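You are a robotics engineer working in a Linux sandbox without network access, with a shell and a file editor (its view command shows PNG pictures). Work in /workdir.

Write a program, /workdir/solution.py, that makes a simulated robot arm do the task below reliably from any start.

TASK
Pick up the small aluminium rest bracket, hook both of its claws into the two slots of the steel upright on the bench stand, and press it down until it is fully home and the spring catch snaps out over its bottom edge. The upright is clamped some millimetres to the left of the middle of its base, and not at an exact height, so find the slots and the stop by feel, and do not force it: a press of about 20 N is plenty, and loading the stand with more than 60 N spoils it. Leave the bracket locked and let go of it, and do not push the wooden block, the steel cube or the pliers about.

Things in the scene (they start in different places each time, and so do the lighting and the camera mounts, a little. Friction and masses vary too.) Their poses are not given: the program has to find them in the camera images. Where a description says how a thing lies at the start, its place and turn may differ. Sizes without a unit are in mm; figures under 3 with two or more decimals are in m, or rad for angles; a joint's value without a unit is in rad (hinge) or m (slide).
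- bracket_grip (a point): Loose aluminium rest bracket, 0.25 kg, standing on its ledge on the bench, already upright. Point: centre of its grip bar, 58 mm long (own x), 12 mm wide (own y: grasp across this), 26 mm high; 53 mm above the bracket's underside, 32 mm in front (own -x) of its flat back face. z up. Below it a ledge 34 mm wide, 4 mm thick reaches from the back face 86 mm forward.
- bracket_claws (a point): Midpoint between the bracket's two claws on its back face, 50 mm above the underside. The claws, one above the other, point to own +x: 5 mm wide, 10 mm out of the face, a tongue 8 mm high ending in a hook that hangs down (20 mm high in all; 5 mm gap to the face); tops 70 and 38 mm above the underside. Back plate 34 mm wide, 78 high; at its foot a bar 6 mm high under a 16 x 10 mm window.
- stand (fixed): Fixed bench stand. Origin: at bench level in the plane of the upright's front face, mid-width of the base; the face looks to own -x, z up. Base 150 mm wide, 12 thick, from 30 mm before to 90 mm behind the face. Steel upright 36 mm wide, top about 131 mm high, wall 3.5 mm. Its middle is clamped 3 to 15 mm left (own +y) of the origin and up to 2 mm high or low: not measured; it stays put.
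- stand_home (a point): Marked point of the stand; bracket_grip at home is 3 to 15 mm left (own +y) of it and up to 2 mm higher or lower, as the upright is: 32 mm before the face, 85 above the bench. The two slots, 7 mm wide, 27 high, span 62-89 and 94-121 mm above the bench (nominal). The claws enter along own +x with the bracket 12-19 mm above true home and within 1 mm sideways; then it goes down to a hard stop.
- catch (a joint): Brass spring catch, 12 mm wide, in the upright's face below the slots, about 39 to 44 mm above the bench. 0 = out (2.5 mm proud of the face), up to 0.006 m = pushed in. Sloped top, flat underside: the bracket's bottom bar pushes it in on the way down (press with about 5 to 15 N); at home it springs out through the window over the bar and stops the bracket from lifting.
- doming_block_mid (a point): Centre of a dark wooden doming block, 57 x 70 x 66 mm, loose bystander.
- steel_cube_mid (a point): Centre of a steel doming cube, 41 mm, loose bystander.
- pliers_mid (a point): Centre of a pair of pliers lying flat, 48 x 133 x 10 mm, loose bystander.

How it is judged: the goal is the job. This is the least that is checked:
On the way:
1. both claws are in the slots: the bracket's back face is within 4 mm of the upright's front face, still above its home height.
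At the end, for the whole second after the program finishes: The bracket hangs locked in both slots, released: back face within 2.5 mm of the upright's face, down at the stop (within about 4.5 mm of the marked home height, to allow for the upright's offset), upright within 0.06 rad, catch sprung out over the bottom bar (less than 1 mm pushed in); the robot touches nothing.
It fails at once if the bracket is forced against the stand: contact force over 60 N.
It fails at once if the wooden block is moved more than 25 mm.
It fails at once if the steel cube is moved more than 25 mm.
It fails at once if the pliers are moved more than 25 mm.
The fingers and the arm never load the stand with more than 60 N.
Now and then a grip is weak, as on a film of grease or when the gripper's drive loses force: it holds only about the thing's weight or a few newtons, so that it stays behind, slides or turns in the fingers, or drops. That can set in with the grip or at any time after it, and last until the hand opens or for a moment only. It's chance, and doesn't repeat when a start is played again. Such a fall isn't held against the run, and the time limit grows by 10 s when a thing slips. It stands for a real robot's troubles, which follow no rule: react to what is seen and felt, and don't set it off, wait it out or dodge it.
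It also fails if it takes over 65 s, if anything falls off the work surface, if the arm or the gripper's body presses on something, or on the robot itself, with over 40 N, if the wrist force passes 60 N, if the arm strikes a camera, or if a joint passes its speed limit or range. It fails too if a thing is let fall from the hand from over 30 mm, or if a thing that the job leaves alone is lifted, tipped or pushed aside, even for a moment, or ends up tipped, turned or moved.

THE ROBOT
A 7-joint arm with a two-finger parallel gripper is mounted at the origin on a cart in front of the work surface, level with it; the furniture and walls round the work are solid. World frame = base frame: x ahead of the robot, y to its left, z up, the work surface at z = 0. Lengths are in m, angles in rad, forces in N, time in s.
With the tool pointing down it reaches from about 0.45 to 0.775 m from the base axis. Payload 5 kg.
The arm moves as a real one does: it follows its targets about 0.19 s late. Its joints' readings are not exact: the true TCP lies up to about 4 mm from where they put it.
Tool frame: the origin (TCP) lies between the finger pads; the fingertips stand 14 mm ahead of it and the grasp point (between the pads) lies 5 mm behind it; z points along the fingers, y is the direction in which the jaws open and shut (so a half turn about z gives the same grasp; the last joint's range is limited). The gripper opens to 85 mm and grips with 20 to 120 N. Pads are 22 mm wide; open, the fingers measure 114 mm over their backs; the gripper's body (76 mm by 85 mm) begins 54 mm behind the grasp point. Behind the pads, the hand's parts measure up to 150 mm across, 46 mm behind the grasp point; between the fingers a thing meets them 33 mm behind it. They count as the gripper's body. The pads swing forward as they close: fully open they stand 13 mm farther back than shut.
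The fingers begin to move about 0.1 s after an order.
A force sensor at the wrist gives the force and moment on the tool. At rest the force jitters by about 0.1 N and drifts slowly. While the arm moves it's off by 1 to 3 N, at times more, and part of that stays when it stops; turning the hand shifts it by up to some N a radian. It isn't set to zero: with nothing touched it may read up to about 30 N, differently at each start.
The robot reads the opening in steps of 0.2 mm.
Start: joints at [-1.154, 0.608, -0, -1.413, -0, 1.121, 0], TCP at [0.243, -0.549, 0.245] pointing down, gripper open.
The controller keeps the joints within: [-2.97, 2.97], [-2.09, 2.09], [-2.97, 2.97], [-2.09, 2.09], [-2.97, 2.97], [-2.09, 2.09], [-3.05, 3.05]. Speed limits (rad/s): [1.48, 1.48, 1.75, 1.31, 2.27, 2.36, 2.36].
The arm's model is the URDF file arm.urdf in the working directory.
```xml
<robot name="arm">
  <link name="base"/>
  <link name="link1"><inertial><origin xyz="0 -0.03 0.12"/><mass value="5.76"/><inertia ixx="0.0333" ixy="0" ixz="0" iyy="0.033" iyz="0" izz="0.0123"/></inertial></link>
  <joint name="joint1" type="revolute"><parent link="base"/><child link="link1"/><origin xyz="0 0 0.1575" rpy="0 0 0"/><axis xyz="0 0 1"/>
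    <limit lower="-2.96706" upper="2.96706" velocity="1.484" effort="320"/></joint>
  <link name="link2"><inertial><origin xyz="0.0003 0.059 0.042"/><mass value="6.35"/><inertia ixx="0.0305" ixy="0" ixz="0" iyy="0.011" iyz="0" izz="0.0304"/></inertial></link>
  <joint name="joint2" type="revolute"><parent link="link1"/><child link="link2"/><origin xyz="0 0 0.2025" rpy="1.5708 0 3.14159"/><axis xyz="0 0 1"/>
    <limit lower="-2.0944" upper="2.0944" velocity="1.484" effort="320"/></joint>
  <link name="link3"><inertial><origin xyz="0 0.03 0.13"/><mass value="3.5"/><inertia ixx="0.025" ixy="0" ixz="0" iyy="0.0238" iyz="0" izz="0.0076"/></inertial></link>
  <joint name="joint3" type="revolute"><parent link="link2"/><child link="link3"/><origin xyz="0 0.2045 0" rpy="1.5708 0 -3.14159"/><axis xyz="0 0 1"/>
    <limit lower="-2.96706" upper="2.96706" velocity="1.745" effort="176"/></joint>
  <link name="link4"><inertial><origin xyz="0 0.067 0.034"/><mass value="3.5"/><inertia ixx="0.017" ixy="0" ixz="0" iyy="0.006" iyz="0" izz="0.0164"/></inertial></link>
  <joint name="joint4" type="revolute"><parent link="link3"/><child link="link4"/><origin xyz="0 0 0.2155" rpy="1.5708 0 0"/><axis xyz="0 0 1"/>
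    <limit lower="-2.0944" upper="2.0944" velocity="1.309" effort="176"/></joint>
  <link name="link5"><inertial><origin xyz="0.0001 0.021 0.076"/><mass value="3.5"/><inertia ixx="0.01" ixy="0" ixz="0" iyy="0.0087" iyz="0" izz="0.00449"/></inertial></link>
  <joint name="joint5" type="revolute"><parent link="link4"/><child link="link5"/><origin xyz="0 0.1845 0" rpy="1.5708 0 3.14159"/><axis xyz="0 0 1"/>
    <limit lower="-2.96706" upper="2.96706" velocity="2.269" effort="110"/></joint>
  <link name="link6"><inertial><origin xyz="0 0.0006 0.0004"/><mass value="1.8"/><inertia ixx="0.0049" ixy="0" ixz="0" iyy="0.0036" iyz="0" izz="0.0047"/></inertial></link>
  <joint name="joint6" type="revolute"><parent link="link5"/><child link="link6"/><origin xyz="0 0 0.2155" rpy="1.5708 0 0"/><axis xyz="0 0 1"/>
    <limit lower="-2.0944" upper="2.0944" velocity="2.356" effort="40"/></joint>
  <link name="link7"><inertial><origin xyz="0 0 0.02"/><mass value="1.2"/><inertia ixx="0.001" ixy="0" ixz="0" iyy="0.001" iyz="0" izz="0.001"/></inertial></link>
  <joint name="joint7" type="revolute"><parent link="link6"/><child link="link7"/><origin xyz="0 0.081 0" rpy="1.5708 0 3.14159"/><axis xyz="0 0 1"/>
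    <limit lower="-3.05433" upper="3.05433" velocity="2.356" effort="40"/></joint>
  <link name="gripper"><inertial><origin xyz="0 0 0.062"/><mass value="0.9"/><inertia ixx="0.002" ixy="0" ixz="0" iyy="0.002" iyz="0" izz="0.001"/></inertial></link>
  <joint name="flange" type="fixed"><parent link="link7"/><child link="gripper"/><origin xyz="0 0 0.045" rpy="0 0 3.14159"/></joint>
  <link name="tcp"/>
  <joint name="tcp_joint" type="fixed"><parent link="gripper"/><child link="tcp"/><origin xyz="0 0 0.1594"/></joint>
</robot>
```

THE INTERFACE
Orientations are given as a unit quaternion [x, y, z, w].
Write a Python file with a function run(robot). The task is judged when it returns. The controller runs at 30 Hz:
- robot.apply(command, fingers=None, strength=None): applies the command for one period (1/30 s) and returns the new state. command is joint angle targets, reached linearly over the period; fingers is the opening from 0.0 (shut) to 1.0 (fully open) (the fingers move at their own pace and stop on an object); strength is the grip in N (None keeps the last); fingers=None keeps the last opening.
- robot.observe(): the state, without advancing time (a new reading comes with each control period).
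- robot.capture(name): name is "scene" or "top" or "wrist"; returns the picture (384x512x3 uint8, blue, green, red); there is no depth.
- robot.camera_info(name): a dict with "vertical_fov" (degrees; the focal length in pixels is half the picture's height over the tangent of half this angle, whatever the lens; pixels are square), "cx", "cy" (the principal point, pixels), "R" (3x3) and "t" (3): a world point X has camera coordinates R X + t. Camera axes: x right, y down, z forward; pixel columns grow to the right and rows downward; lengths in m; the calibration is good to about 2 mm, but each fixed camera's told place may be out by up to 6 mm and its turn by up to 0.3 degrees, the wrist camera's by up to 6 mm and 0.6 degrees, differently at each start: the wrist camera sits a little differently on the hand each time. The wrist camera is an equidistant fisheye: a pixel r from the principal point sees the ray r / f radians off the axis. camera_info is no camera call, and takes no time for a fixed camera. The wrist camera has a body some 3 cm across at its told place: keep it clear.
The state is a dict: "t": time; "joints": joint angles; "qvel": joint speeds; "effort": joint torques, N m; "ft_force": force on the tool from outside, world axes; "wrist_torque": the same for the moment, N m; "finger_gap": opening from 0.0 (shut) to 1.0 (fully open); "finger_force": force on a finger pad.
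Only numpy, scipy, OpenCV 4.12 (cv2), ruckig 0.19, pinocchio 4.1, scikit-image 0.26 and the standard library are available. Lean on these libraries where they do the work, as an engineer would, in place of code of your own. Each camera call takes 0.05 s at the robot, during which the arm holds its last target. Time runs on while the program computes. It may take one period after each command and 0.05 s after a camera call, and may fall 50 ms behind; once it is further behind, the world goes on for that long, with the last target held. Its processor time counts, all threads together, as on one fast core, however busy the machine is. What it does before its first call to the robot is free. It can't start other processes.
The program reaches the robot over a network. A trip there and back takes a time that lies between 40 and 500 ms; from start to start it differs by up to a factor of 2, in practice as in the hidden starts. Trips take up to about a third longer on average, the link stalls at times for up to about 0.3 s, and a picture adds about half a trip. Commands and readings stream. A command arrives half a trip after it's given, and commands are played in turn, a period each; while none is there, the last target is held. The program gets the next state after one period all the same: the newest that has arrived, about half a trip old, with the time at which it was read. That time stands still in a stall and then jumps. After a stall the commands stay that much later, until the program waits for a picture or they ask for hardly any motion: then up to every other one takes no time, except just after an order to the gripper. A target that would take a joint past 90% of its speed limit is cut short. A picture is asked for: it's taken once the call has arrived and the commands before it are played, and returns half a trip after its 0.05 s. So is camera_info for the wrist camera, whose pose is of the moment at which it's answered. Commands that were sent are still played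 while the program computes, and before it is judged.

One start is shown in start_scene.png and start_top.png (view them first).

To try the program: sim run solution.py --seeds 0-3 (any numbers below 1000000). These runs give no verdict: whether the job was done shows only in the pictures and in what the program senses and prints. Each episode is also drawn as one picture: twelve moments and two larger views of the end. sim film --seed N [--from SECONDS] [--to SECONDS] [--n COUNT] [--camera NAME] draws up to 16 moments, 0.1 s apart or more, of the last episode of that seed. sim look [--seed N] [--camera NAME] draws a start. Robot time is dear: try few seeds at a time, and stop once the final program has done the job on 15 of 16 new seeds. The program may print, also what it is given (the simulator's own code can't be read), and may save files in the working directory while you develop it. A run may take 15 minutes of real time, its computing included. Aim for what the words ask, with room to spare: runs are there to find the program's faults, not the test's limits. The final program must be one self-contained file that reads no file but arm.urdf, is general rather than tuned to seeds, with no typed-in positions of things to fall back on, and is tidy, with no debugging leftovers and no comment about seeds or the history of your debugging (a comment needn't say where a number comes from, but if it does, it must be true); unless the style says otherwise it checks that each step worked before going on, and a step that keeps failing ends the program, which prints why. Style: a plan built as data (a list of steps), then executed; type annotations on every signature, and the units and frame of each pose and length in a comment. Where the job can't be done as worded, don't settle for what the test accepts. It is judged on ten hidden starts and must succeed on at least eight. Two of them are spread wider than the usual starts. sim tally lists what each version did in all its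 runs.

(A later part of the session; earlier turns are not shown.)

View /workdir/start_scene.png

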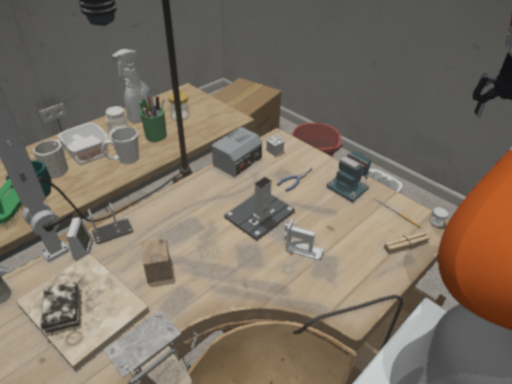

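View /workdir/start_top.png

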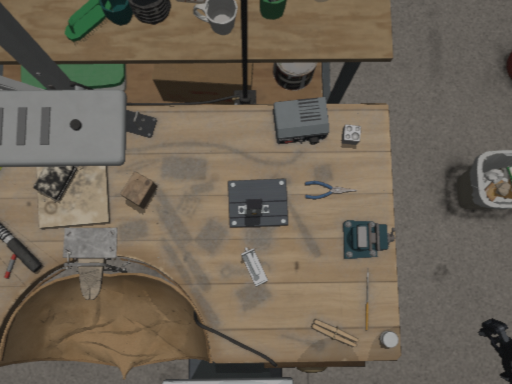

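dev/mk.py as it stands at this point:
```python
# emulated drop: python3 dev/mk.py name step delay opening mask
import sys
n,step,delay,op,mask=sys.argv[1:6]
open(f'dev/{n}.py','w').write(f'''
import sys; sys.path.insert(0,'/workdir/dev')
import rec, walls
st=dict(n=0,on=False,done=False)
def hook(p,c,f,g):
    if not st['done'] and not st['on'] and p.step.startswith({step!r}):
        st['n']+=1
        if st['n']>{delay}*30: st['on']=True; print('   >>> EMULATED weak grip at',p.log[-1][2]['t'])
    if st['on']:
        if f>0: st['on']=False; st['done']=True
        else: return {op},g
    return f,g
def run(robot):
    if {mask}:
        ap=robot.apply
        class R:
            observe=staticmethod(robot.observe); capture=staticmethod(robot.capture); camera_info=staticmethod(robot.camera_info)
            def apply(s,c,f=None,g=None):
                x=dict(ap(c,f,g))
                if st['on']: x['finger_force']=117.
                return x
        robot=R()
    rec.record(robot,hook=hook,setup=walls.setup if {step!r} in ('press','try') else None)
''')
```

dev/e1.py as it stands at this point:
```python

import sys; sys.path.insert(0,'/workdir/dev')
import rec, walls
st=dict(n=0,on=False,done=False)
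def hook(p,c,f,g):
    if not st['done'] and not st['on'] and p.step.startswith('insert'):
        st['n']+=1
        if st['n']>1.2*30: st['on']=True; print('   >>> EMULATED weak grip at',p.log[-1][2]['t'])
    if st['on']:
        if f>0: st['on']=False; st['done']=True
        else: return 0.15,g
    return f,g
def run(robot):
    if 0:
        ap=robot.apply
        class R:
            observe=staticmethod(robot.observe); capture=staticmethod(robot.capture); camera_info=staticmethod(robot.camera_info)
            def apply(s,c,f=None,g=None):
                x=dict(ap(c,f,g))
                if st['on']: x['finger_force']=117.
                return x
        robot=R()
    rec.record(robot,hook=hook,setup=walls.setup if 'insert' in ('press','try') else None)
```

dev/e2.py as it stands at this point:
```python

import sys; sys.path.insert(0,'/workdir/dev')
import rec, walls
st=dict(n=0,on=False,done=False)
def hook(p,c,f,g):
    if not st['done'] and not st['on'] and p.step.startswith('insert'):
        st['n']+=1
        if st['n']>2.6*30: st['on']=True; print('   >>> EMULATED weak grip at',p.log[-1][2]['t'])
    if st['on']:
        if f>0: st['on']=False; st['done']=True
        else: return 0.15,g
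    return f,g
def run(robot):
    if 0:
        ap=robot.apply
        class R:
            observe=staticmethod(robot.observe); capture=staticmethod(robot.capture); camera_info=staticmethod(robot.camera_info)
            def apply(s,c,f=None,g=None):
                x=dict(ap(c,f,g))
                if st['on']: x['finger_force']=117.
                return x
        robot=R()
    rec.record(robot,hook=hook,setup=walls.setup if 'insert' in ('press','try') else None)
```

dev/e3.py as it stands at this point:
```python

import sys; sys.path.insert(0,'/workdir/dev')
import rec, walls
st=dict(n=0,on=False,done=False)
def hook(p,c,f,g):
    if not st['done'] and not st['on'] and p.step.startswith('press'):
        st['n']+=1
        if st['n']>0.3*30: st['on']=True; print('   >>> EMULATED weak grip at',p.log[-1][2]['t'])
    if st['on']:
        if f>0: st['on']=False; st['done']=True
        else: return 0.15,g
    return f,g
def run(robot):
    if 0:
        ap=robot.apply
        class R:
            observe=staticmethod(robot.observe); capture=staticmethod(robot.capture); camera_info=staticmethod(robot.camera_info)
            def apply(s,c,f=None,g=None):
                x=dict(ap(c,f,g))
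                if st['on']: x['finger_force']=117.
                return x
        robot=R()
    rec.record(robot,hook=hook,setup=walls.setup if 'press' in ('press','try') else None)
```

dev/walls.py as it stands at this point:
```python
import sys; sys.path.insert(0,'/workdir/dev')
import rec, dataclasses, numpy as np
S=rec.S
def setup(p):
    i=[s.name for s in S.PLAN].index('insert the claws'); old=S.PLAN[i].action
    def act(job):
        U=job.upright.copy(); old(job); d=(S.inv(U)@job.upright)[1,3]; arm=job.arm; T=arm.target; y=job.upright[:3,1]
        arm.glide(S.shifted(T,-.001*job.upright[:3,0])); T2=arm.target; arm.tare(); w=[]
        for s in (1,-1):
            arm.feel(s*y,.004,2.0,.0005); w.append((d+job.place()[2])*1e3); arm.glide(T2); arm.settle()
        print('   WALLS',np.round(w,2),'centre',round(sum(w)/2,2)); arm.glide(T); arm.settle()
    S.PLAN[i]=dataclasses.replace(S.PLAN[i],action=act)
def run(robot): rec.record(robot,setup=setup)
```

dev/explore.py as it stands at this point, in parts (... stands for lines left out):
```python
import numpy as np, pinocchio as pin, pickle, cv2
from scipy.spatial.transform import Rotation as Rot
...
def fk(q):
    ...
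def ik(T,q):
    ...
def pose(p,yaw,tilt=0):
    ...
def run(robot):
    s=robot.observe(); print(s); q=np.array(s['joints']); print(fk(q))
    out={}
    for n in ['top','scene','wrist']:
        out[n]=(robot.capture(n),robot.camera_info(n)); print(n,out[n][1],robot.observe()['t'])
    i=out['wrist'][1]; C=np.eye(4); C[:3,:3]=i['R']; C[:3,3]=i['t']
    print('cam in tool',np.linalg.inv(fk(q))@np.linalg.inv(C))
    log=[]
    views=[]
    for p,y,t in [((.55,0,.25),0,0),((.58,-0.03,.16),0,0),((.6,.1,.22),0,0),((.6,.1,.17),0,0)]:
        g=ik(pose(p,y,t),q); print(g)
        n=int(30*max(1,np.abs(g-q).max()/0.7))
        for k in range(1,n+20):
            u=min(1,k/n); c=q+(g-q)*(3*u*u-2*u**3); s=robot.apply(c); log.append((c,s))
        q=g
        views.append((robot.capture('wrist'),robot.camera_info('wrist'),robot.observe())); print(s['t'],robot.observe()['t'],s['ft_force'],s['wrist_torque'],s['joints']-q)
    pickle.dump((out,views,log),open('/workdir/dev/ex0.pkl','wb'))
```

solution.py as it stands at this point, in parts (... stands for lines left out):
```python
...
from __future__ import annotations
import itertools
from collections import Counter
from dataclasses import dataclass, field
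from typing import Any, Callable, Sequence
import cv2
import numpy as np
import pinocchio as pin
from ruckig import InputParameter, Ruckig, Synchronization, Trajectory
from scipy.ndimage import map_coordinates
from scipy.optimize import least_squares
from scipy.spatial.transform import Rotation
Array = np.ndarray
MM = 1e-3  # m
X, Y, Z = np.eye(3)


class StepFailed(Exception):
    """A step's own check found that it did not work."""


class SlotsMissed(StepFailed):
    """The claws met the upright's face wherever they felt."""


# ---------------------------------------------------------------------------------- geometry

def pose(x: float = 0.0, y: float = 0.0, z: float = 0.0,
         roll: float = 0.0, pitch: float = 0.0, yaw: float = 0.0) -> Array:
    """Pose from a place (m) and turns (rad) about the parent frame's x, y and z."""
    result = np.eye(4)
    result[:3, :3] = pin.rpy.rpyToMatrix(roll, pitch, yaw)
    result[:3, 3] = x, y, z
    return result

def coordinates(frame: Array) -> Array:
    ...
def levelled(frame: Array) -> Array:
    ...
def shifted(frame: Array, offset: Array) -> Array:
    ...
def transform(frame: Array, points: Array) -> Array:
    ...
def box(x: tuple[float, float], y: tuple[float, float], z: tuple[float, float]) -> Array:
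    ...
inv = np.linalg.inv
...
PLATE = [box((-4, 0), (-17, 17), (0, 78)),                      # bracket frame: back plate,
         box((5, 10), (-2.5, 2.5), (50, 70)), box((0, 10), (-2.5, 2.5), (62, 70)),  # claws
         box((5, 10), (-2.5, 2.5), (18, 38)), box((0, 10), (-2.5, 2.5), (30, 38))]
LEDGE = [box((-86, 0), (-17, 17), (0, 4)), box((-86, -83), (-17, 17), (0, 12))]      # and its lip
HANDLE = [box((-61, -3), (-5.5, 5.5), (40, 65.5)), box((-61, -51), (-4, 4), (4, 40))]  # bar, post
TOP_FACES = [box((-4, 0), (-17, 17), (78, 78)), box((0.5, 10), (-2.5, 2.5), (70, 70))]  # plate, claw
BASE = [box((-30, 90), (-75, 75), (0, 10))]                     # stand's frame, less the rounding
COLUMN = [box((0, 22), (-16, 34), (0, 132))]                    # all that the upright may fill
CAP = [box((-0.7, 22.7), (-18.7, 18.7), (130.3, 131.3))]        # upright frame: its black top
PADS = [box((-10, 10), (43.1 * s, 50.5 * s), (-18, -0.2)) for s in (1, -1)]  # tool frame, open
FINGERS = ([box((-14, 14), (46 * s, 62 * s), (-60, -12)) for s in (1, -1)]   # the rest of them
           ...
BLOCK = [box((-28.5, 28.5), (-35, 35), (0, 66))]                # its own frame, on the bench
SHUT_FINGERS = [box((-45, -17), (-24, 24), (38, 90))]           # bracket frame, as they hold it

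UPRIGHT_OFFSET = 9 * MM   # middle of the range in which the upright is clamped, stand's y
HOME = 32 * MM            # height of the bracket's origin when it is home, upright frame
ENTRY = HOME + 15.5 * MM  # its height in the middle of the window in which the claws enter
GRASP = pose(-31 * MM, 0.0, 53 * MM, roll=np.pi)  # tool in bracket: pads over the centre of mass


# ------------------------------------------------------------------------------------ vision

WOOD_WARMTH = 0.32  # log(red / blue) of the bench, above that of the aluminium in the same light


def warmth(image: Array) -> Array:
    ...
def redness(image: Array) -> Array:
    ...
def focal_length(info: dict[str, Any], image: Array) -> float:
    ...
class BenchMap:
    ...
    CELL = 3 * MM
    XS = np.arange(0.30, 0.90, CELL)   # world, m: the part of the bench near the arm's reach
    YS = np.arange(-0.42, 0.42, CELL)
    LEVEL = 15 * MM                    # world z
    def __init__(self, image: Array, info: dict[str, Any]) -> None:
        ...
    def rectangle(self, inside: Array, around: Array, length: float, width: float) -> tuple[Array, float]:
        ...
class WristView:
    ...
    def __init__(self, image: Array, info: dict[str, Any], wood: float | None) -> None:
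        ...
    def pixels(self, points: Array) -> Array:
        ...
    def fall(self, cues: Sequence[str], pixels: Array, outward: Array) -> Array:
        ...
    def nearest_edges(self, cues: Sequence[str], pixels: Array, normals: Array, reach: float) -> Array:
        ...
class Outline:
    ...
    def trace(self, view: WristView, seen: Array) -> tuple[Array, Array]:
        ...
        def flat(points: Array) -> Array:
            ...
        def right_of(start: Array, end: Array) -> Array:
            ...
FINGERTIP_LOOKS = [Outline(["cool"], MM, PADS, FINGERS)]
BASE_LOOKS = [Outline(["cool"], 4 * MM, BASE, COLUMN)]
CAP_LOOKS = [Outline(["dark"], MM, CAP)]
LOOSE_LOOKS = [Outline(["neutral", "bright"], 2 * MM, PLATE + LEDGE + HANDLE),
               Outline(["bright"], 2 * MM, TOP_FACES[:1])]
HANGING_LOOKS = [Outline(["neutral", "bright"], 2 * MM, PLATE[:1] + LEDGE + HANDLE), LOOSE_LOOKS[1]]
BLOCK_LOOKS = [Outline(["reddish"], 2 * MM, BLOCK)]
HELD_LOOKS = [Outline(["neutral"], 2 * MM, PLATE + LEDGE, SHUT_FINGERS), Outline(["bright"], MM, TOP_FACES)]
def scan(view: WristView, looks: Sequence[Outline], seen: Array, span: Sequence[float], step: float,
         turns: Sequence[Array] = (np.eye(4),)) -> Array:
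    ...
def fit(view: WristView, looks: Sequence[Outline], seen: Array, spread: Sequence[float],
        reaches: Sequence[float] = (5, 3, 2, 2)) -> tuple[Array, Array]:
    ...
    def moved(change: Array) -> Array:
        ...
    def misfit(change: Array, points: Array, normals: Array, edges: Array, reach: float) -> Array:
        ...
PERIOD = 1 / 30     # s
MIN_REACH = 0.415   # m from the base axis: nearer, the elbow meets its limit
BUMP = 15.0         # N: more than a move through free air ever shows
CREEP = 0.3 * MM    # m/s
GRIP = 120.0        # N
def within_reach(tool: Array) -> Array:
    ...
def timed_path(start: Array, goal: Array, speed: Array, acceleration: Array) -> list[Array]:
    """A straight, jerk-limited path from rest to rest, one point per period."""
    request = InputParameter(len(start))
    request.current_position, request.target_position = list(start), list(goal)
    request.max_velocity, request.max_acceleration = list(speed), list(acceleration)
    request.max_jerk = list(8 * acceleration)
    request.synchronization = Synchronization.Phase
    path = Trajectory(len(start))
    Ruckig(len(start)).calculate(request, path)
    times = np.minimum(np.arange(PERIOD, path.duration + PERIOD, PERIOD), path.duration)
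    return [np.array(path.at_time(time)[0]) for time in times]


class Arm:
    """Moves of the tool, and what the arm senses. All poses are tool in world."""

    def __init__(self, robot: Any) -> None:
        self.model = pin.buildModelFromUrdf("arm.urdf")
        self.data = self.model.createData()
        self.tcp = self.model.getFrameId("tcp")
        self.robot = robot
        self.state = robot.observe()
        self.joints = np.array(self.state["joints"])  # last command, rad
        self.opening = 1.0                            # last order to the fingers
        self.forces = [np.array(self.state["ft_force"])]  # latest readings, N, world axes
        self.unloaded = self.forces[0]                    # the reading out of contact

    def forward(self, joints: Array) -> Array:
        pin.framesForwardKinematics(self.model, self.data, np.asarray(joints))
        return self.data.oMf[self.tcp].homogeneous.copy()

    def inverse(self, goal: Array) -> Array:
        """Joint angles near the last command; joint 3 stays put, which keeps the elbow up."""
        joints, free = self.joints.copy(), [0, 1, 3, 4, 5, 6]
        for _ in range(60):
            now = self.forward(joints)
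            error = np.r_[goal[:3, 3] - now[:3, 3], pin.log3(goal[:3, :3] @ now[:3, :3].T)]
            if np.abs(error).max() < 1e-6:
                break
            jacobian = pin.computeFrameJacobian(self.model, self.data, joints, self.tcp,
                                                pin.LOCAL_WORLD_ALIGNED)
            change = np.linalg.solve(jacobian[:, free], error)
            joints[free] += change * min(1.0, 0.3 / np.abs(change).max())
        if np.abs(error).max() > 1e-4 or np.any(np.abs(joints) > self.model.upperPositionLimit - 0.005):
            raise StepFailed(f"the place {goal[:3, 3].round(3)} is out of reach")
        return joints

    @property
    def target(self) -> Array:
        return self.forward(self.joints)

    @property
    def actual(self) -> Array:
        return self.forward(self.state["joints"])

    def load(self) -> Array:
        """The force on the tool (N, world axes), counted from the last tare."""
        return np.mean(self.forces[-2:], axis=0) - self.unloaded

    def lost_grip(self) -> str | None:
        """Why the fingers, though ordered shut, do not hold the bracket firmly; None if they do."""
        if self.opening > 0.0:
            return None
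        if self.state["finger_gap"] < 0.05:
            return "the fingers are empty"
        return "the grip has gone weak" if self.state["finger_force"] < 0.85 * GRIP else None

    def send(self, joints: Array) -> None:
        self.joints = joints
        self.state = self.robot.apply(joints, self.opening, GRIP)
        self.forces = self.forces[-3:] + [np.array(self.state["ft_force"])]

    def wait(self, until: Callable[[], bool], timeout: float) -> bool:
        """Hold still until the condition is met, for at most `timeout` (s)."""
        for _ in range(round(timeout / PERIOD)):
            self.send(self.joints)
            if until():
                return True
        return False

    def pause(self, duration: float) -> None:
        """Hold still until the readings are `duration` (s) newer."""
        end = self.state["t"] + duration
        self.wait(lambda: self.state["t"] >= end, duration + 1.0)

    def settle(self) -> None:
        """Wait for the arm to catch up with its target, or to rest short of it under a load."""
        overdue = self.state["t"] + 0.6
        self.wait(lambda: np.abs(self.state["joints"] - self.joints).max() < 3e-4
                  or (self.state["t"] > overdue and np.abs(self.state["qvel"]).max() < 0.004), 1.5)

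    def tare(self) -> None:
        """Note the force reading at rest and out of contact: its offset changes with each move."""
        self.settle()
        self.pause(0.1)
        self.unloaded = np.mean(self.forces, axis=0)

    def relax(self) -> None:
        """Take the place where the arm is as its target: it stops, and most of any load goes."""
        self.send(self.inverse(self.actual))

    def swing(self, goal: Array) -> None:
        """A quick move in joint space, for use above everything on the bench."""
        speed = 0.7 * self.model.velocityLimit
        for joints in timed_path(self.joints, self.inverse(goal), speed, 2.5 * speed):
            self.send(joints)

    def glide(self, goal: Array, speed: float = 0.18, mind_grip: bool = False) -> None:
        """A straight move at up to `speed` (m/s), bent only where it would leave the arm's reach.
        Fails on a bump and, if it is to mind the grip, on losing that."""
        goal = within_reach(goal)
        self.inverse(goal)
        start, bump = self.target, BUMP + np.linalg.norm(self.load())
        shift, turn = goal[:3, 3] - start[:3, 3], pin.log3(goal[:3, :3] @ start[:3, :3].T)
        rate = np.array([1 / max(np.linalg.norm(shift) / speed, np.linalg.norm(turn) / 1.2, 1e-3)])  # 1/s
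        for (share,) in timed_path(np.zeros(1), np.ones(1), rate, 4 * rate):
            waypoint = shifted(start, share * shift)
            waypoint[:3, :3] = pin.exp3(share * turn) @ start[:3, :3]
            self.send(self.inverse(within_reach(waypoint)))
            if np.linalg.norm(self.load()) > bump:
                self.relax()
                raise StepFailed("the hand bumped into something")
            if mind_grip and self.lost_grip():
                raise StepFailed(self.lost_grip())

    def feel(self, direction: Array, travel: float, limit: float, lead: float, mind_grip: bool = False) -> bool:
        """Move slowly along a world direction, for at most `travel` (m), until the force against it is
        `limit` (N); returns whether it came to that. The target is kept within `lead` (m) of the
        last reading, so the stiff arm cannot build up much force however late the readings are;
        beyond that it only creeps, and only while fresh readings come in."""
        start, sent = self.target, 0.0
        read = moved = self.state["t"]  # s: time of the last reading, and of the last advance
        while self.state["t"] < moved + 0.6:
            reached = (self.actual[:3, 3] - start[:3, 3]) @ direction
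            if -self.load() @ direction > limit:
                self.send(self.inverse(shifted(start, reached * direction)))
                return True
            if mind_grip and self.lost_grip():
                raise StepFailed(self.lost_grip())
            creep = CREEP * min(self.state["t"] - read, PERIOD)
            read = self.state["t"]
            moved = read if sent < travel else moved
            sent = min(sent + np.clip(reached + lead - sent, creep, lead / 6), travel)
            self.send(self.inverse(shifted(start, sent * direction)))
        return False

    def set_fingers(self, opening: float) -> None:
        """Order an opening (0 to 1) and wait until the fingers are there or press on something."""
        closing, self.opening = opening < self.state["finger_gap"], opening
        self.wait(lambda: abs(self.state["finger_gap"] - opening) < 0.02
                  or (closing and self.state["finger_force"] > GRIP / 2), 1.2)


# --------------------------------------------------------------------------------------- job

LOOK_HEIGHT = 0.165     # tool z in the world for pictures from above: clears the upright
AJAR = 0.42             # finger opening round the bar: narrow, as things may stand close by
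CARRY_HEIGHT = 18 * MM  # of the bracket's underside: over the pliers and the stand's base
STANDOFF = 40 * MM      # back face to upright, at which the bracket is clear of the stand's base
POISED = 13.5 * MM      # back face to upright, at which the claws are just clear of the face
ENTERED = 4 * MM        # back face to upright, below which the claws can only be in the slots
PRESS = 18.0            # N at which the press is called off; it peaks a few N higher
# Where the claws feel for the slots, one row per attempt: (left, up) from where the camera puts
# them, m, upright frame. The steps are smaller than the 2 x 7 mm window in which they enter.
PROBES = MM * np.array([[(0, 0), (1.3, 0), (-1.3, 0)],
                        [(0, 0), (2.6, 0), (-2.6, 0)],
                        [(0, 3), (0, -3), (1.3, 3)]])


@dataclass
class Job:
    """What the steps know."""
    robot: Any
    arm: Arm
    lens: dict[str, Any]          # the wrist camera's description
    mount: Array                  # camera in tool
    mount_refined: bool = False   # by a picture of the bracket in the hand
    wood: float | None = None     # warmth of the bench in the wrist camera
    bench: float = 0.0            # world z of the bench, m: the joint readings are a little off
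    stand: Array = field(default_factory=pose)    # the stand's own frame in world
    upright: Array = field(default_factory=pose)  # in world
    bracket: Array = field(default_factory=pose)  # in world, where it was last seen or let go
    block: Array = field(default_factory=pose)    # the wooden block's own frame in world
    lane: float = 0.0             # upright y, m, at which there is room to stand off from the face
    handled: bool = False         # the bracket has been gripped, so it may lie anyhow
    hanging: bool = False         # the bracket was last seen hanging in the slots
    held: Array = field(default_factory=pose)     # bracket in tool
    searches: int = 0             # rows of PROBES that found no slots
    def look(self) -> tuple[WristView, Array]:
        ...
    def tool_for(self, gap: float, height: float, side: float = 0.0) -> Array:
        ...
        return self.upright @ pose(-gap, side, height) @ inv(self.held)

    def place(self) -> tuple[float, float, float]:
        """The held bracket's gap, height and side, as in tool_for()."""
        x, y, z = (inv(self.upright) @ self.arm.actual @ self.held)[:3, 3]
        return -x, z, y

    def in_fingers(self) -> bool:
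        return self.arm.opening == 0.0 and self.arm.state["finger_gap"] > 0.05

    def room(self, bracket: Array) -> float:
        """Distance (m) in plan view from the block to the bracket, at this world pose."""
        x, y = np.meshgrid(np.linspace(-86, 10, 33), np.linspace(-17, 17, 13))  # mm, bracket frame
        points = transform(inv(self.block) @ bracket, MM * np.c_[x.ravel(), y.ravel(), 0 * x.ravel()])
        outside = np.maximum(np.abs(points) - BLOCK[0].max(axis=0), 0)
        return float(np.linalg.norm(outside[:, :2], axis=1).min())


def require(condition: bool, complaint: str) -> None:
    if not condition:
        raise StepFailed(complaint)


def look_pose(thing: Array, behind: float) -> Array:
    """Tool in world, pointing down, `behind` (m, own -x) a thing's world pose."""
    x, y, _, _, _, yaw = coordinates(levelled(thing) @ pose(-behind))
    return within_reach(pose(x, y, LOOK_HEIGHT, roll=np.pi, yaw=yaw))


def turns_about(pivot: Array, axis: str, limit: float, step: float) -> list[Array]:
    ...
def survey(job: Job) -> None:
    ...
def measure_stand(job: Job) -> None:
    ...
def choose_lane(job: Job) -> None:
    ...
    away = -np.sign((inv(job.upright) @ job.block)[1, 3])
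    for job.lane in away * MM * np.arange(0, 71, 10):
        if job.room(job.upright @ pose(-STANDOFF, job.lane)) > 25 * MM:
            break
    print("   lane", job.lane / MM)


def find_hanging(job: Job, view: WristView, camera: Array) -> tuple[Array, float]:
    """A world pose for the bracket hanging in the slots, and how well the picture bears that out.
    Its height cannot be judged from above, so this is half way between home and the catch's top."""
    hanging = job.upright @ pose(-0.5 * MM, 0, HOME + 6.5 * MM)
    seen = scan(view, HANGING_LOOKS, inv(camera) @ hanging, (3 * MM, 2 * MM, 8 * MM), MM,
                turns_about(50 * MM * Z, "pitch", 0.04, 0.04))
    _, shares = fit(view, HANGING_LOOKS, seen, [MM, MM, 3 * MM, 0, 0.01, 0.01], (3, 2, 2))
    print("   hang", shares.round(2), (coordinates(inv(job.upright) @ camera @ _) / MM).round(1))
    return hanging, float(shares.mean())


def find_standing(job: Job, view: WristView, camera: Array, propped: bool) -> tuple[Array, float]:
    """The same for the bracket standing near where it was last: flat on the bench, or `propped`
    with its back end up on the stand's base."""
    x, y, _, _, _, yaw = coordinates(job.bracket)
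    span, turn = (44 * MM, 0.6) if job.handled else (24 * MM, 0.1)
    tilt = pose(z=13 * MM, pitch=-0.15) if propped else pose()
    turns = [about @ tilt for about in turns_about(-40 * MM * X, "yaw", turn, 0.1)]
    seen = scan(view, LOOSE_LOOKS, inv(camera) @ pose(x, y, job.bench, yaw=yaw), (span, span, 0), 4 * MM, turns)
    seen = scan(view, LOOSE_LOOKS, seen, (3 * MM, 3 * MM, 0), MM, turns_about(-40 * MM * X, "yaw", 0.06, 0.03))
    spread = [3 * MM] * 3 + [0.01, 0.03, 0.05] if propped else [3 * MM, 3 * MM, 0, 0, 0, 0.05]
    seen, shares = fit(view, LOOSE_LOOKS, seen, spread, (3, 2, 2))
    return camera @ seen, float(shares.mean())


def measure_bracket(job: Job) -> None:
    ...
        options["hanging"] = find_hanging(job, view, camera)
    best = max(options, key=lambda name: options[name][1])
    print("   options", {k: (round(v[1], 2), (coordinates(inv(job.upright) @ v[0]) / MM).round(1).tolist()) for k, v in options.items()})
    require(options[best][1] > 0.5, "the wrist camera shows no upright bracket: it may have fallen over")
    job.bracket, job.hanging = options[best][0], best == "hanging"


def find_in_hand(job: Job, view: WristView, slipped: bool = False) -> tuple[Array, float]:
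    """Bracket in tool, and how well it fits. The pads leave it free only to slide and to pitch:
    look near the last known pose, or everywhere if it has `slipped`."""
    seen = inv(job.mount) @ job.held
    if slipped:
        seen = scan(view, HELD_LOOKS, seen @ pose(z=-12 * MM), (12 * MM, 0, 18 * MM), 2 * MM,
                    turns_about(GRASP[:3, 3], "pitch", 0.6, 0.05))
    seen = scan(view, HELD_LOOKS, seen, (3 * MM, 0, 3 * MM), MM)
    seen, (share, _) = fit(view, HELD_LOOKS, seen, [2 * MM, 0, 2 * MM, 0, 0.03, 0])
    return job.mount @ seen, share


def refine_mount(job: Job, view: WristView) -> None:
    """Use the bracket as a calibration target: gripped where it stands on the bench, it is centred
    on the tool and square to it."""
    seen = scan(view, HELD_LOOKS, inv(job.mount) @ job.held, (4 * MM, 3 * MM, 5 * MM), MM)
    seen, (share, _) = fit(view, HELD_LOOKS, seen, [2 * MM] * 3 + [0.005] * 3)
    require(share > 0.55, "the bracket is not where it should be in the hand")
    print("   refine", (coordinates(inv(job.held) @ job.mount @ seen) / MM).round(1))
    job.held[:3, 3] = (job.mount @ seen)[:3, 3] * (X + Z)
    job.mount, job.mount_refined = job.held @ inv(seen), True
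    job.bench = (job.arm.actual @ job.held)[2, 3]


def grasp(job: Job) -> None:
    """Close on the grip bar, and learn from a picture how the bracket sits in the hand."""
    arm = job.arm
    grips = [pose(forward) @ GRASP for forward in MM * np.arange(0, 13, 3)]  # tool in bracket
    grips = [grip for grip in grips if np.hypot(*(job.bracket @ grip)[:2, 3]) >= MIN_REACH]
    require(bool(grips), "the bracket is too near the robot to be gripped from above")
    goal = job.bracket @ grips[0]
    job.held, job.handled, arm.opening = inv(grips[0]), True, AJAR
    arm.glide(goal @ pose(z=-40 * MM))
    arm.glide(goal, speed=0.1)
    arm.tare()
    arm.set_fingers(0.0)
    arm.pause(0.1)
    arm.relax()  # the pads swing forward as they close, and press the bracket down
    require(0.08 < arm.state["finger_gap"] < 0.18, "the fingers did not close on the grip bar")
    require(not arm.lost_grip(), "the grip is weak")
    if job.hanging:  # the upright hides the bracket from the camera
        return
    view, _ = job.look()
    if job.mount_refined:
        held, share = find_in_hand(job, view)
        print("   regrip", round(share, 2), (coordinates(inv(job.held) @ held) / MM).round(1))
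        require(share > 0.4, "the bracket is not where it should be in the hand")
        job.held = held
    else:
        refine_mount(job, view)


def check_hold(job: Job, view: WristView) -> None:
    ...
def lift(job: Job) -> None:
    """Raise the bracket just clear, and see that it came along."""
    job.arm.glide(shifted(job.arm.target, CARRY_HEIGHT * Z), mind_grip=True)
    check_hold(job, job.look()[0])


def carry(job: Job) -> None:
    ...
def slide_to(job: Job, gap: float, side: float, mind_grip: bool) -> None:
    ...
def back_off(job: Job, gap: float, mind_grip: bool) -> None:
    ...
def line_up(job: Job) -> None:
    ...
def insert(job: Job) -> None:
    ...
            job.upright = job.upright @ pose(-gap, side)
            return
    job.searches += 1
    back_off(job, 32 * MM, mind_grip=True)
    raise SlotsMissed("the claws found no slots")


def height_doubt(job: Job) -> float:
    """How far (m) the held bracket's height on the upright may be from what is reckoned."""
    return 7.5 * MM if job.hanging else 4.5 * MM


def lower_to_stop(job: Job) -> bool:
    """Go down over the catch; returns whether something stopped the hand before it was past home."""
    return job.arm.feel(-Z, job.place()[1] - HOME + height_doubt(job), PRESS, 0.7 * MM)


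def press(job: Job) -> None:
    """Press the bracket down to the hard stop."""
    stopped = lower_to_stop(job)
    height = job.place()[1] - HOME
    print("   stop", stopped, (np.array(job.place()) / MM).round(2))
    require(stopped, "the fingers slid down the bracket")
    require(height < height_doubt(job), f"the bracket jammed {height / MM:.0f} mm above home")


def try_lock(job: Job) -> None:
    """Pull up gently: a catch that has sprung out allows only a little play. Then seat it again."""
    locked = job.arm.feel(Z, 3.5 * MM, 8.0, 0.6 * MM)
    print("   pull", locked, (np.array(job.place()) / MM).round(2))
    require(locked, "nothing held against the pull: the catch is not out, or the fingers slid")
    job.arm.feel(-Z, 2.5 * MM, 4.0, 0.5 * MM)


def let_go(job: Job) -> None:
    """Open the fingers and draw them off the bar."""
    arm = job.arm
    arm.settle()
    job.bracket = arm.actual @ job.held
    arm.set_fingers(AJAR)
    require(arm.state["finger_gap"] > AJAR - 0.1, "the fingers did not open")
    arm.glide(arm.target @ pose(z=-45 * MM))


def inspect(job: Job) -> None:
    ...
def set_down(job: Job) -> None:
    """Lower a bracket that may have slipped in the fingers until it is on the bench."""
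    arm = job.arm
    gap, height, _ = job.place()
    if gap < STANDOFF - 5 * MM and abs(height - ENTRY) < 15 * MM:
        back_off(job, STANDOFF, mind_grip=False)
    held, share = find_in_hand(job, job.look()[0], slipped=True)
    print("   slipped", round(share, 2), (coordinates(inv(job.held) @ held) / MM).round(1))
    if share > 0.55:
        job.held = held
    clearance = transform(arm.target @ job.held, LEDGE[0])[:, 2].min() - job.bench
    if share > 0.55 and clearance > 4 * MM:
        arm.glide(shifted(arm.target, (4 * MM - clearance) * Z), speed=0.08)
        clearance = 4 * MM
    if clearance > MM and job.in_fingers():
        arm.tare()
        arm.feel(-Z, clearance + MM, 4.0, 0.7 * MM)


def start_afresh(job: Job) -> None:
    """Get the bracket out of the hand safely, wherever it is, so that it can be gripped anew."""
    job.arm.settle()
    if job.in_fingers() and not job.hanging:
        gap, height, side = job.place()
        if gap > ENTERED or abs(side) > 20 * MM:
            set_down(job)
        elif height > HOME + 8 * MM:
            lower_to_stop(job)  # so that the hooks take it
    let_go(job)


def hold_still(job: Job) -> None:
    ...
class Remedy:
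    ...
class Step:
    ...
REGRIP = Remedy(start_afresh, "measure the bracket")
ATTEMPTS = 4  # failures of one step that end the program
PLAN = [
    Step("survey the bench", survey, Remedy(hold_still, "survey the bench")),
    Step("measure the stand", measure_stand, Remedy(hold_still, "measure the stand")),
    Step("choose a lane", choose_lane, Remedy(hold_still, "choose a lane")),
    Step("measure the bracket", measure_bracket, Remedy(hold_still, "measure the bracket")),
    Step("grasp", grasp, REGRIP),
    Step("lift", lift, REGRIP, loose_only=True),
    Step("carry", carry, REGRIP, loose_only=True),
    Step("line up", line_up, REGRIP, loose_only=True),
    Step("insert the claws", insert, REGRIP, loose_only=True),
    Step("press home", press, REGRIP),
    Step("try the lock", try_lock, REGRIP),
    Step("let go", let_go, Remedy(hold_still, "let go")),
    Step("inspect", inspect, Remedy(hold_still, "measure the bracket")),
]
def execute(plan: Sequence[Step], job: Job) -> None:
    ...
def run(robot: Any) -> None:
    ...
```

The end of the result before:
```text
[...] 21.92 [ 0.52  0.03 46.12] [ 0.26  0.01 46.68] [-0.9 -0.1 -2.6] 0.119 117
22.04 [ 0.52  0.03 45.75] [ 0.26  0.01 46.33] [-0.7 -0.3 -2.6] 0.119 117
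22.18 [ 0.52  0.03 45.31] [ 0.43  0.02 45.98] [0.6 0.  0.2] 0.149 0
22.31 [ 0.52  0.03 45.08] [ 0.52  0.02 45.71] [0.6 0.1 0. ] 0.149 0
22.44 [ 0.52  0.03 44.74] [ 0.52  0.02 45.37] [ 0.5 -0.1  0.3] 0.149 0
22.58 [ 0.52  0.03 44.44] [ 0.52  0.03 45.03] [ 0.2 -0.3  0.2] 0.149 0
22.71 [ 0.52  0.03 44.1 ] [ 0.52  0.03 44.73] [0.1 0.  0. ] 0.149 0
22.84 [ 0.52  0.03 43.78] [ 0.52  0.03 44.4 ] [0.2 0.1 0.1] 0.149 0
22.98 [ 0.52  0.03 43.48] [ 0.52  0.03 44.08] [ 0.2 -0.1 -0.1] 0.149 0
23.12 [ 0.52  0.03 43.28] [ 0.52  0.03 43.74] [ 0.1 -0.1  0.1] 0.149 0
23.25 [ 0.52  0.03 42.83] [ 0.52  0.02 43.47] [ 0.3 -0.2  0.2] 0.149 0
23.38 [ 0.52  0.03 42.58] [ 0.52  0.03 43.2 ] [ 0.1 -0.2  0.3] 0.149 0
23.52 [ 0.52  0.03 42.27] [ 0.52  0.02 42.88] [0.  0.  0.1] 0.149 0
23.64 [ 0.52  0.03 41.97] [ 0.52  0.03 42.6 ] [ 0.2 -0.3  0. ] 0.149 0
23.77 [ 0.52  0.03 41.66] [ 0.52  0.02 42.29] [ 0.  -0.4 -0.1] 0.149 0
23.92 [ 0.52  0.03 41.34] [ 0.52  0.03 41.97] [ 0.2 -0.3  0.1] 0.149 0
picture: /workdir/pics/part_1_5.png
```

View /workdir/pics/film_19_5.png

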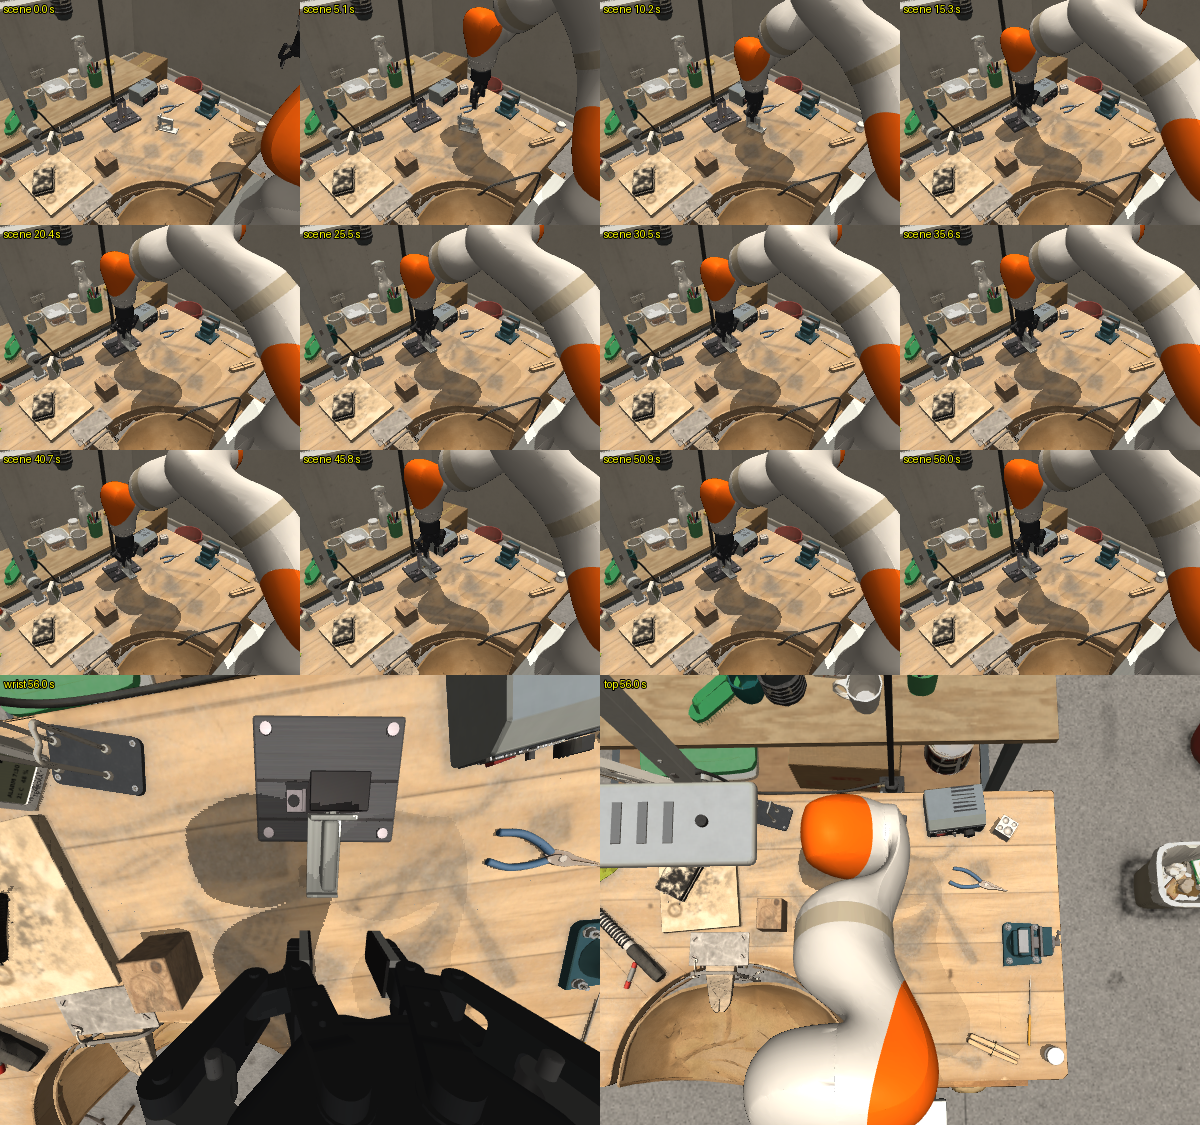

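```bash
cd /workdir; python3 - <<'EOF'
s=open('solution.py').read()
def rep(a,b):
    global s
    assert s.count(a)>=1,a
    s=s.replace(a,b)
def between(a,b,new):
    global s
    i=s.index(a); j=s.index(b,i); s=s[:i]+new+s[j:]
between("    def lost_grip(","    def send(",'''    def holds_something(self) -> bool:
        return self.opening == 0.0 and self.state["finger_gap"] > 0.05 and self.state["finger_force"] > 1.0

    def check_grip(self) -> None:
        """Fail unless the fingers have held with their full force ever since they closed."""
        require(self.holds_something(), "the bracket has dropped out of the fingers")
        require(self.least_grip > 0.85 * GRIP, f"the grip has weakened to {self.least_grip:.0f} N")

''')
rep('''        self.forces = self.forces[-3:]''','''        self.least_grip = min(self.least_grip, self.state["finger_force"])
        self.forces = self.forces[-3:]''')
rep('''        self.forces = [np.array(self.state["ft_force"])]  #''','''        self.least_grip = 0.0                         # lowest pad force since they closed, N
        self.forces = [np.array(self.state["ft_force"])]  #''')
rep('''            if mind_grip and self.lost_grip():
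                raise StepFailed(self.lost_grip())
''','''            if mind_grip:
                self.check_grip()
''')
between("    def set_fingers(","# ------------------------------------------------------------------",'''    def open_fingers(self, opening: float) -> None:
        """To this opening (0 to 1), waiting until they are there."""
        self.opening = opening
        require(self.wait(lambda: self.state["finger_gap"] > opening - 0.03, 1.5), "the fingers did not open")

    def close_fingers(self) -> None:
        self.opening = 0.0
        self.wait(lambda: self.state["finger_force"] > 0.85 * GRIP, 1.2)
        self.pause(0.1)
        self.least_grip = self.state["finger_force"]
        self.relax()  # the pads swing forward as they close, and press down what they hold


''')
between("def require(","def look_pose(","")
rep('''they felt."""
''','''they felt."""


def require(condition: bool, complaint: str) -> None:
    if not condition:
        raise StepFailed(complaint)
''')
between("    def in_fingers(","    def room(","")
rep("job.in_fingers()","job.arm.holds_something()")
rep('''    arm.set_fingers(AJAR)
    require(arm.state["finger_gap"] > AJAR - 0.1, "the fingers did not open")
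''','''    arm.open_fingers(AJAR)
''')
between("    arm.set_fingers(0.0)","def lift(",'''    arm.close_fingers()
    require(0.08 < arm.state["finger_gap"] < 0.18, "the fingers did not close on the grip bar")
    arm.check_grip()
    job.hold_seen = False
    if not job.mount_refined:
        refine_mount(job, job.look()[0])


def check_hold(job: Job, view: WristView) -> None:
    """Measure how the bracket sits between the pads; fail if it has moved, or is far off."""
    held, share = find_in_hand(job, view, anywhere=not job.hold_seen)
    slip = coordinates(pose(*-GRASP[:3, 3]) @ inv(job.held) @ held @ pose(*GRASP[:3, 3]))
    shift, turn = (2.5 * MM, 0.03) if job.hold_seen else (5 * MM, 0.06)  # m and rad, at the pads
    print("   hold", round(share, 2), (slip[:3] / MM).round(2), slip[4].round(4))
    require(share > 0.55 and np.abs(slip[:3]).max() < shift and abs(slip[4]) < turn,
            "the bracket has slipped in the fingers")
    job.held, job.hold_seen = held, True


''')
rep("job.mount, job.mount_refined = job.held @ inv(seen), True","job.mount, job.mount_refined, job.hold_seen = job.held @ inv(seen), True, True")
rep("slipped: bool = False","anywhere: bool"); rep("    if slipped:\n","    if anywhere:\n"); rep("slipped=True","anywhere=True")
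rep("look near the last known pose, or everywhere if it has `slipped`.","look near the last known pose, or `anywhere` that this allows.")
rep('"""Close on the grip bar, and learn from a picture how the bracket sits in the hand."""','"""Close on the grip bar: over the centre of mass, or nearer the plate if that is out of reach."""')
rep('''    job.arm.glide(shifted(job.arm.target, CARRY_HEIGHT * Z), mind_grip=True)
    check_hold(job, job.look()[0])''','''    job.arm.glide(shifted(job.arm.target, CARRY_HEIGHT * Z), mind_grip=True)
    if not job.over_base(job.bracket):  # against the base its outline does not show: see carry()
        check_hold(job, job.look()[0])''')
rep('''    def room(self''','''    def over_base(self, bracket: Array) -> bool:
        """Whether the foot of the back plate, at this world pose, is above the stand's base."""
        x, y, _ = (inv(self.stand) @ bracket)[:3, 3]
        return -30 * MM < x < 90 * MM and abs(y) < 75 * MM

    def room(self''')
rep('''    searches: int''','''    hold_seen: bool = False       # `held` has been measured since the fingers closed
    searches: int''')
rep("    return hanging, float(shares.mean())","    return hanging, likeness(shares)")
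rep("pose(z=13 * MM, pitch=-0.15)","pose(z=14 * MM, pitch=-0.16)")
rep("[3 * MM] * 3 + [0.01, 0.03, 0.05] if propped","[3 * MM, 3 * MM, MM, 0.01, 0.02, 0.05] if propped")
rep('''    return camera @ seen, float(shares.mean())''','''    bracket = camera @ seen
    if propped:  # its claws have to be clear of the upright's face
        possible = job.over_base(bracket @ pose(3 * MM)) and (inv(job.upright) @ bracket)[0, 3] < -7 * MM
    else:
        possible = not job.over_base(bracket @ pose(-3 * MM))
    return bracket, likeness(shares) if possible else 0.0''')
rep('''def find_hanging(''','''def likeness(shares: Array) -> float:
    """One figure, 0 to 1, from the fits of the bracket's silhouette and of its plate's top face;
    the latter counts less, as it fades in a shadow."""
    return float(shares @ (0.7, 0.3))


def find_hanging(''')
between("def height_doubt(","def try_lock(",'''def press(job: Job) -> None:
    """Press the bracket down over the catch, to the hard stop."""
    doubt = 7.5 * MM if job.hanging else 4.5 * MM  # of the bracket's height on the upright
    stopped = job.arm.feel(-Z, job.place()[1] - HOME + doubt, PRESS, 0.7 * MM, mind_grip=True)
    height = job.place()[1] - HOME
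    print("   stop", stopped, (np.array(job.place()) / MM).round(2))
    require(stopped, "the fingers slid down the bracket")
    require(height < doubt, f"the bracket jammed {height / MM:.0f} mm above home")


''')
rep("job.arm.feel(Z, 3.5 * MM, 8.0, 0.6 * MM)","job.arm.feel(Z, 3.5 * MM, 8.0, 0.6 * MM, mind_grip=True)")
rep('''        elif height > HOME + 8 * MM:
            lower_to_stop(job)  # so that the hooks take it''','''        elif height > HOME + 5 * MM:  # in the slots: go down until the hooks can take it
            job.arm.feel(-Z, height - HOME - 4 * MM, PRESS, 0.7 * MM)''')
rep("arm.feel(-Z, clearance + MM, 4.0, 0.7 * MM)","arm.feel(-Z, clearance + MM, 4.0, 0.8 * MM)")
open('solution.py','w').write(s)
EOF
python3 - <<'EOF'
import pickle,numpy as np
o,v,l=pickle.load(open('/workdir/dev/ex0.pkl','rb'))
def ray(n,p):
    i=o[n][1]; f=192/np.tan(np.radians(i['vertical_fov'])/2); d=i['R'].T@np.array([(p[0]-i['cx'])/f,(p[1]-i['cy'])/f,1]); return -i['R'].T@i['t'],d/np.linalg.norm(d)
a,b=ray('top',(370.5,236)),ray('scene',(336,154)); t=np.linalg.lstsq(np.c_[a[1],-b[1]],b[0]-a[0],rcond=None)[0]; print('vice',a[0]+t[0]*a[1],b[0]+t[1]*b[1])
EOF
python3 dev/mk.py e1 insert 1.2 0.15 0; python3 dev/mk.py e2 insert 3.0 0.138 0; python3 dev/mk.py e3 line 0.4 0.15 0
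sim run dev/e1.py --seeds 7 > dev/o1.txt & sim run dev/e2.py --seeds 8 > dev/o2.txt & sim run dev/e3.py --seeds 11 > dev/o3.txt & sim run dev/walls.py --seeds 0 > dev/o4.txt & wait; cat dev/o[1-4].txt | grep -v "room\|lane -0\|fits\|drawn\|^1 run"
```

```text
vice [ 0.49472128 -0.32872452  0.07504358] [ 0.4908673  -0.33126738  0.0754014 ]
seed 7: ran (40.05 s, 1.44 s of it while the program computed)
  peaks (forces smoothed over 0.04 s; joint_speed as a share of its limit): {'wrist_N': 22.07, 'joint_speed': 0.7}
  printed:
      0.0 s  survey the bench
      0.0 s  measure the stand
      3.2 s  choose a lane
      3.2 s  measure the bracket
       options {'standing': (0.84, [-173.4, -84.0, 0.2, 0.0, -0.0, 468.4])}
      5.2 s  grasp
       refine [0.3 0.4 0.9 5.4 5.3 3.1]
      8.1 s  lift
       hold 0.88 [ 0.08 -0.    0.13] 0.0001
      9.2 s  carry
       hold 0.9 [ 0.06  0.   -0.06] -0.0023
     11.2 s  line up
       hold 0.91 [0.04 0.   0.09] 0.0002
       upright 0.98 [ 0.97 -0.12  1.74  0.    0.   -2.16] capz 0.43740029308296513
     12.6 s  insert the claws
       >>> EMULATED weak grip at 14.0083
             failed: the grip has weakened to 31 N
     15.6 s  measure the bracket
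       hang [0.64 0.42] [ -2.5  -0.7  25.9  -0.  -34.2   0.7]
       options {'standing': (0.0, [-14.7, -0.4, -0.2, 0.0, -0.0, 16.6]), 'propped': (0.91, [-15.6, -0.7, 15.7, -15.8, -166.3, 15.3]), 'hanging': (0.57, [-0.5, -0.0, 38.5, 0.0, 0.0, 0.0])}
     16.8 s  grasp
     19.9 s  lift
     20.4 s  carry
       hold 0.91 [-0.51  0.   -2.4 ] -0.0069
     21.5 s  line up
       hold 0.88 [0.01 0.   0.09] 0.0004
       upright 0.99 [-0.1   0.04  0.12  0.    0.   -1.35] capz 0.33953567769869075
     22.8 s  insert the claws
       touch True [ 0.93 47.18 -0.06]
     27.6 s  press home
       stop True [ 0.27 32.56  0.09]
     33.0 s  try the lock
       pull True [ 0.45 34.21 -0.08]
     35.6 s  let go
     37.3 s  inspect
       hang [0.91 0.68] [ -0.6  -0.4  33.5   0.  -17.1   7.5]
     38.5 s  done: the bracket is locked and released
    /workdir/dev/logs/1799223687.40.pkl
seed 8: ran (64.07 s, 2.65 s of it while the program computed)
  peaks (forces smoothed over 0.04 s; joint_speed as a share of its limit): {'wrist_N': 24.15, 'joint_speed': 0.7}
  printed:
      0.0 s  survey the bench
      0.0 s  measure the stand
      3.0 s  choose a lane
      3.0 s  measure the bracket
       options {'standing': (0.87, [-126.7, -180.6, 1.1, 0.0, 0.0, -178.5])}
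      4.7 s  grasp
       refine [-0.2 -0.1  0.9  1.   1.  -4.1]
      7.7 s  lift
       hold 0.91 [0.05 0.   0.06] -0.0005
      8.8 s  carry
             failed: the grip has weakened to 29 N
       slipped 0.92 [-0.2 -0.  -6.7  0.   2.1  0. ]
     14.3 s  measure the bracket
       hang [0.13 0.  ] [-3.1  2.  46.1 -0.  42.8 -0.7]
       options {'standing': (0.8, [-78.0, -79.6, 2.3, 0.0, 0.0, -67.6]), 'propped': (0.0, [-76.8, -79.8, 15.3, -15.1, -135.8, -74.5]), 'hanging': (0.09, [-0.5, 0.0, 38.5, 0.0, -0.0, 0.0])}
     15.6 s  grasp
     18.7 s  lift
       hold 0.93 [ 0.24  0.   -0.3 ] -0.0003
     19.7 s  carry
       hold 0.94 [0.06 0.   0.15] 0.0008
     21.4 s  line up
       hold 0.94 [-0.02  0.   -0.  ] 0.0003
       upright 0.98 [ 0.25 -0.05  0.92 -0.   -0.    1.28] capz -1.355049283775528
     22.6 s  insert the claws
       >>> EMULATED weak grip at 25.8833
             failed: the grip has weakened to 10 N
       slipped 0.95 [ 0.   0.   0.2  0.  -0.9  0. ]
     32.4 s  measure the bracket
       hang [0.4  0.26] [ -5.7  -0.8  41.4  -0.6  45.8 -14.5]
       options {'standing': (0.82, [-40.2, -0.4, 0.7, -0.0, 0.0, 10.3]), 'propped': (0.0, [-40.3, 0.0, 13.6, -11.3, -183.4, 13.4]), 'hanging': (0.36, [-0.5, 0.0, 38.5, 0.0, 0.0, 0.0])}
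     33.6 s  grasp
     36.9 s  lift
             failed: the grip has weakened to 37 N
       slipped 0.95 [ 0.3  0.  -0.2  0.   1.1  0. ]
     38.6 s  measure the bracket
       hang [0.41 0.26] [-5.  -1.2 39.3 -0.1 36.  -3.4]
       options {'standing': (0.81, [-40.1, -1.0, 0.7, 0.0, -0.0, 18.6]), 'propped': (0.0, [-38.7, -0.4, 13.5, -10.6, -134.1, 21.3]), 'hanging': (0.36, [-0.5, 0.0, 38.5, 0.0, 0.0, 0.0])}
     39.8 s  grasp
     43.1 s  lift
       hold 0.94 [ 0.34  0.   -0.12] 0.0006
     44.1 s  carry
       hold 0.94 [ 0.02 -0.    0.04] 0.0001
     45.1 s  line up
       hold 0.94 [-0.04  0.   -0.08] 0.0001
       upright 0.98 [-0.04 -0.13 -0.59 -0.   -0.    1.48] capz -1.2681172159933474
     46.3 s  insert the claws
       touch True [ 0.95 47.24  0.05]
     51.1 s  press home
       stop True [ 0.28 31.84 -0.07]
     57.1 s  try the lock
       pull True [ 0.37 33.49  0.06]
     59.4 s  let go
     61.3 s  inspect
       hang [0.85 0.74] [-3.7 -0.3 34.9 -0.  26.2  4.3]
     62.5 s  done: the bracket is locked and released
    /workdir/dev/logs/1799223715.07.pkl
seed 11: ran (37.88 s, 1.32 s of it while the program computed)
  peaks (forces smoothed over 0.04 s; joint_speed as a share of its limit): {'wrist_N': 24.7, 'joint_speed': 0.7}
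  printed:
      0.0 s  survey the bench
      0.0 s  measure the stand
      2.9 s  choose a lane
      2.9 s  measure the bracket
       options {'standing': (0.95, [96.2, -204.4, 0.6, -0.0, 0.0, 130.3])}
      4.8 s  grasp
       refine [-0.5 -0.1 -0.3 -0.5  3.1 -0.5]
      7.7 s  lift
       hold 0.93 [0.03 0.   0.07] 0.0002
      8.7 s  carry
       hold 0.92 [ 0.04  0.   -0.05] -0.0007
     11.7 s  line up
       >>> EMULATED weak grip at 12.225
             failed: the grip has weakened to 82 N
     13.9 s  measure the bracket
       hang [0.3  0.61] [-1.8  1.8 48.1 -0.2 40.2 -5. ]
       options {'standing': (0.89, [-35.3, 0.2, 0.5, 0.0, 0.0, -52.5]), 'propped': (0.0, [-35.0, 0.4, 14.3, -21.3, -140.8, -52.5]), 'hanging': (0.39, [-0.5, 0.0, 38.5, 0.0, 0.0, 0.0])}
     15.0 s  grasp
     18.3 s  lift
       hold 0.67 [-0.6   0.   -0.06] 0.0013
     19.3 s  carry
       hold 0.93 [0.01 0.   0.04] 0.0003
     20.4 s  line up
       hold 0.92 [ 0. -0. -0.] -0.0002
       upright 0.98 [ 0.31  0.15  1.54 -0.    0.    0.67] capz 1.0331222574611678
     21.6 s  insert the claws
       touch True [ 0.7  47.26 -0.08]
     26.2 s  press home
       stop True [ 0.3  33.01  0.07]
     31.5 s  try the lock
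       pull True [ 3.400e-01  3.462e+01 -3.000e-02]
     33.6 s  let go
     35.2 s  inspect
       hang [0.81 0.55] [-3.  -1.  32.8 -0.  18.8  4. ]
     36.3 s  done: the bracket is locked and released
    /workdir/dev/logs/1799223682.45.pkl
seed 0: ran (37.03 s, 0.98 s of it while the program computed)
  peaks (forces smoothed over 0.04 s; joint_speed as a share of its limit): {'wrist_N': 20.14, 'joint_speed': 0.7}
  printed:
      0.0 s  survey the bench
      0.0 s  measure the stand
      3.1 s  choose a lane
       block 0.44 [-6.5  3.5  0.   0.   0.  66.9] 8.967017922428225
       lane -30.0
      4.7 s  measure the bracket
       options {'standing': (0.83, [-18.8, -224.1, 0.5, -0.0, -0.0, 568.3])}
      6.6 s  grasp
       refine [-0.5  0.6  1.  10.2  2.7  1.9]
      9.4 s  lift
       hold 0.95 [ 0.03 -0.   -0.06] -0.0014
     10.5 s  carry
       hold 0.92 [ 0.18 -0.    0.33] 0.0022
     13.1 s  line up
       hold 0.93 [-0.07 -0.   -0.07] -0.0016
       upright 0.95 [ 1.1  -0.52  1.93  0.    0.    0.87] capz 0.294837946792699
     15.2 s  insert the claws
       touch True [ 0.93 47.18 -0.06]
       WALLS [ 1.21 -1.15] centre 0.03
     24.1 s  press home
       stop True [ 0.26 33.05  0.16]
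     29.8 s  try the lock
       pull True [ 0.35 34.7  -0.12]
     32.6 s  let go
     34.2 s  inspect
       hang [0.78 0.74] [-2.9 -0.1 32.5  0.   8.7 -0.8]
     35.5 s  done: the bracket is locked and released
    /workdir/dev/logs/1799223679.72.pkl
```

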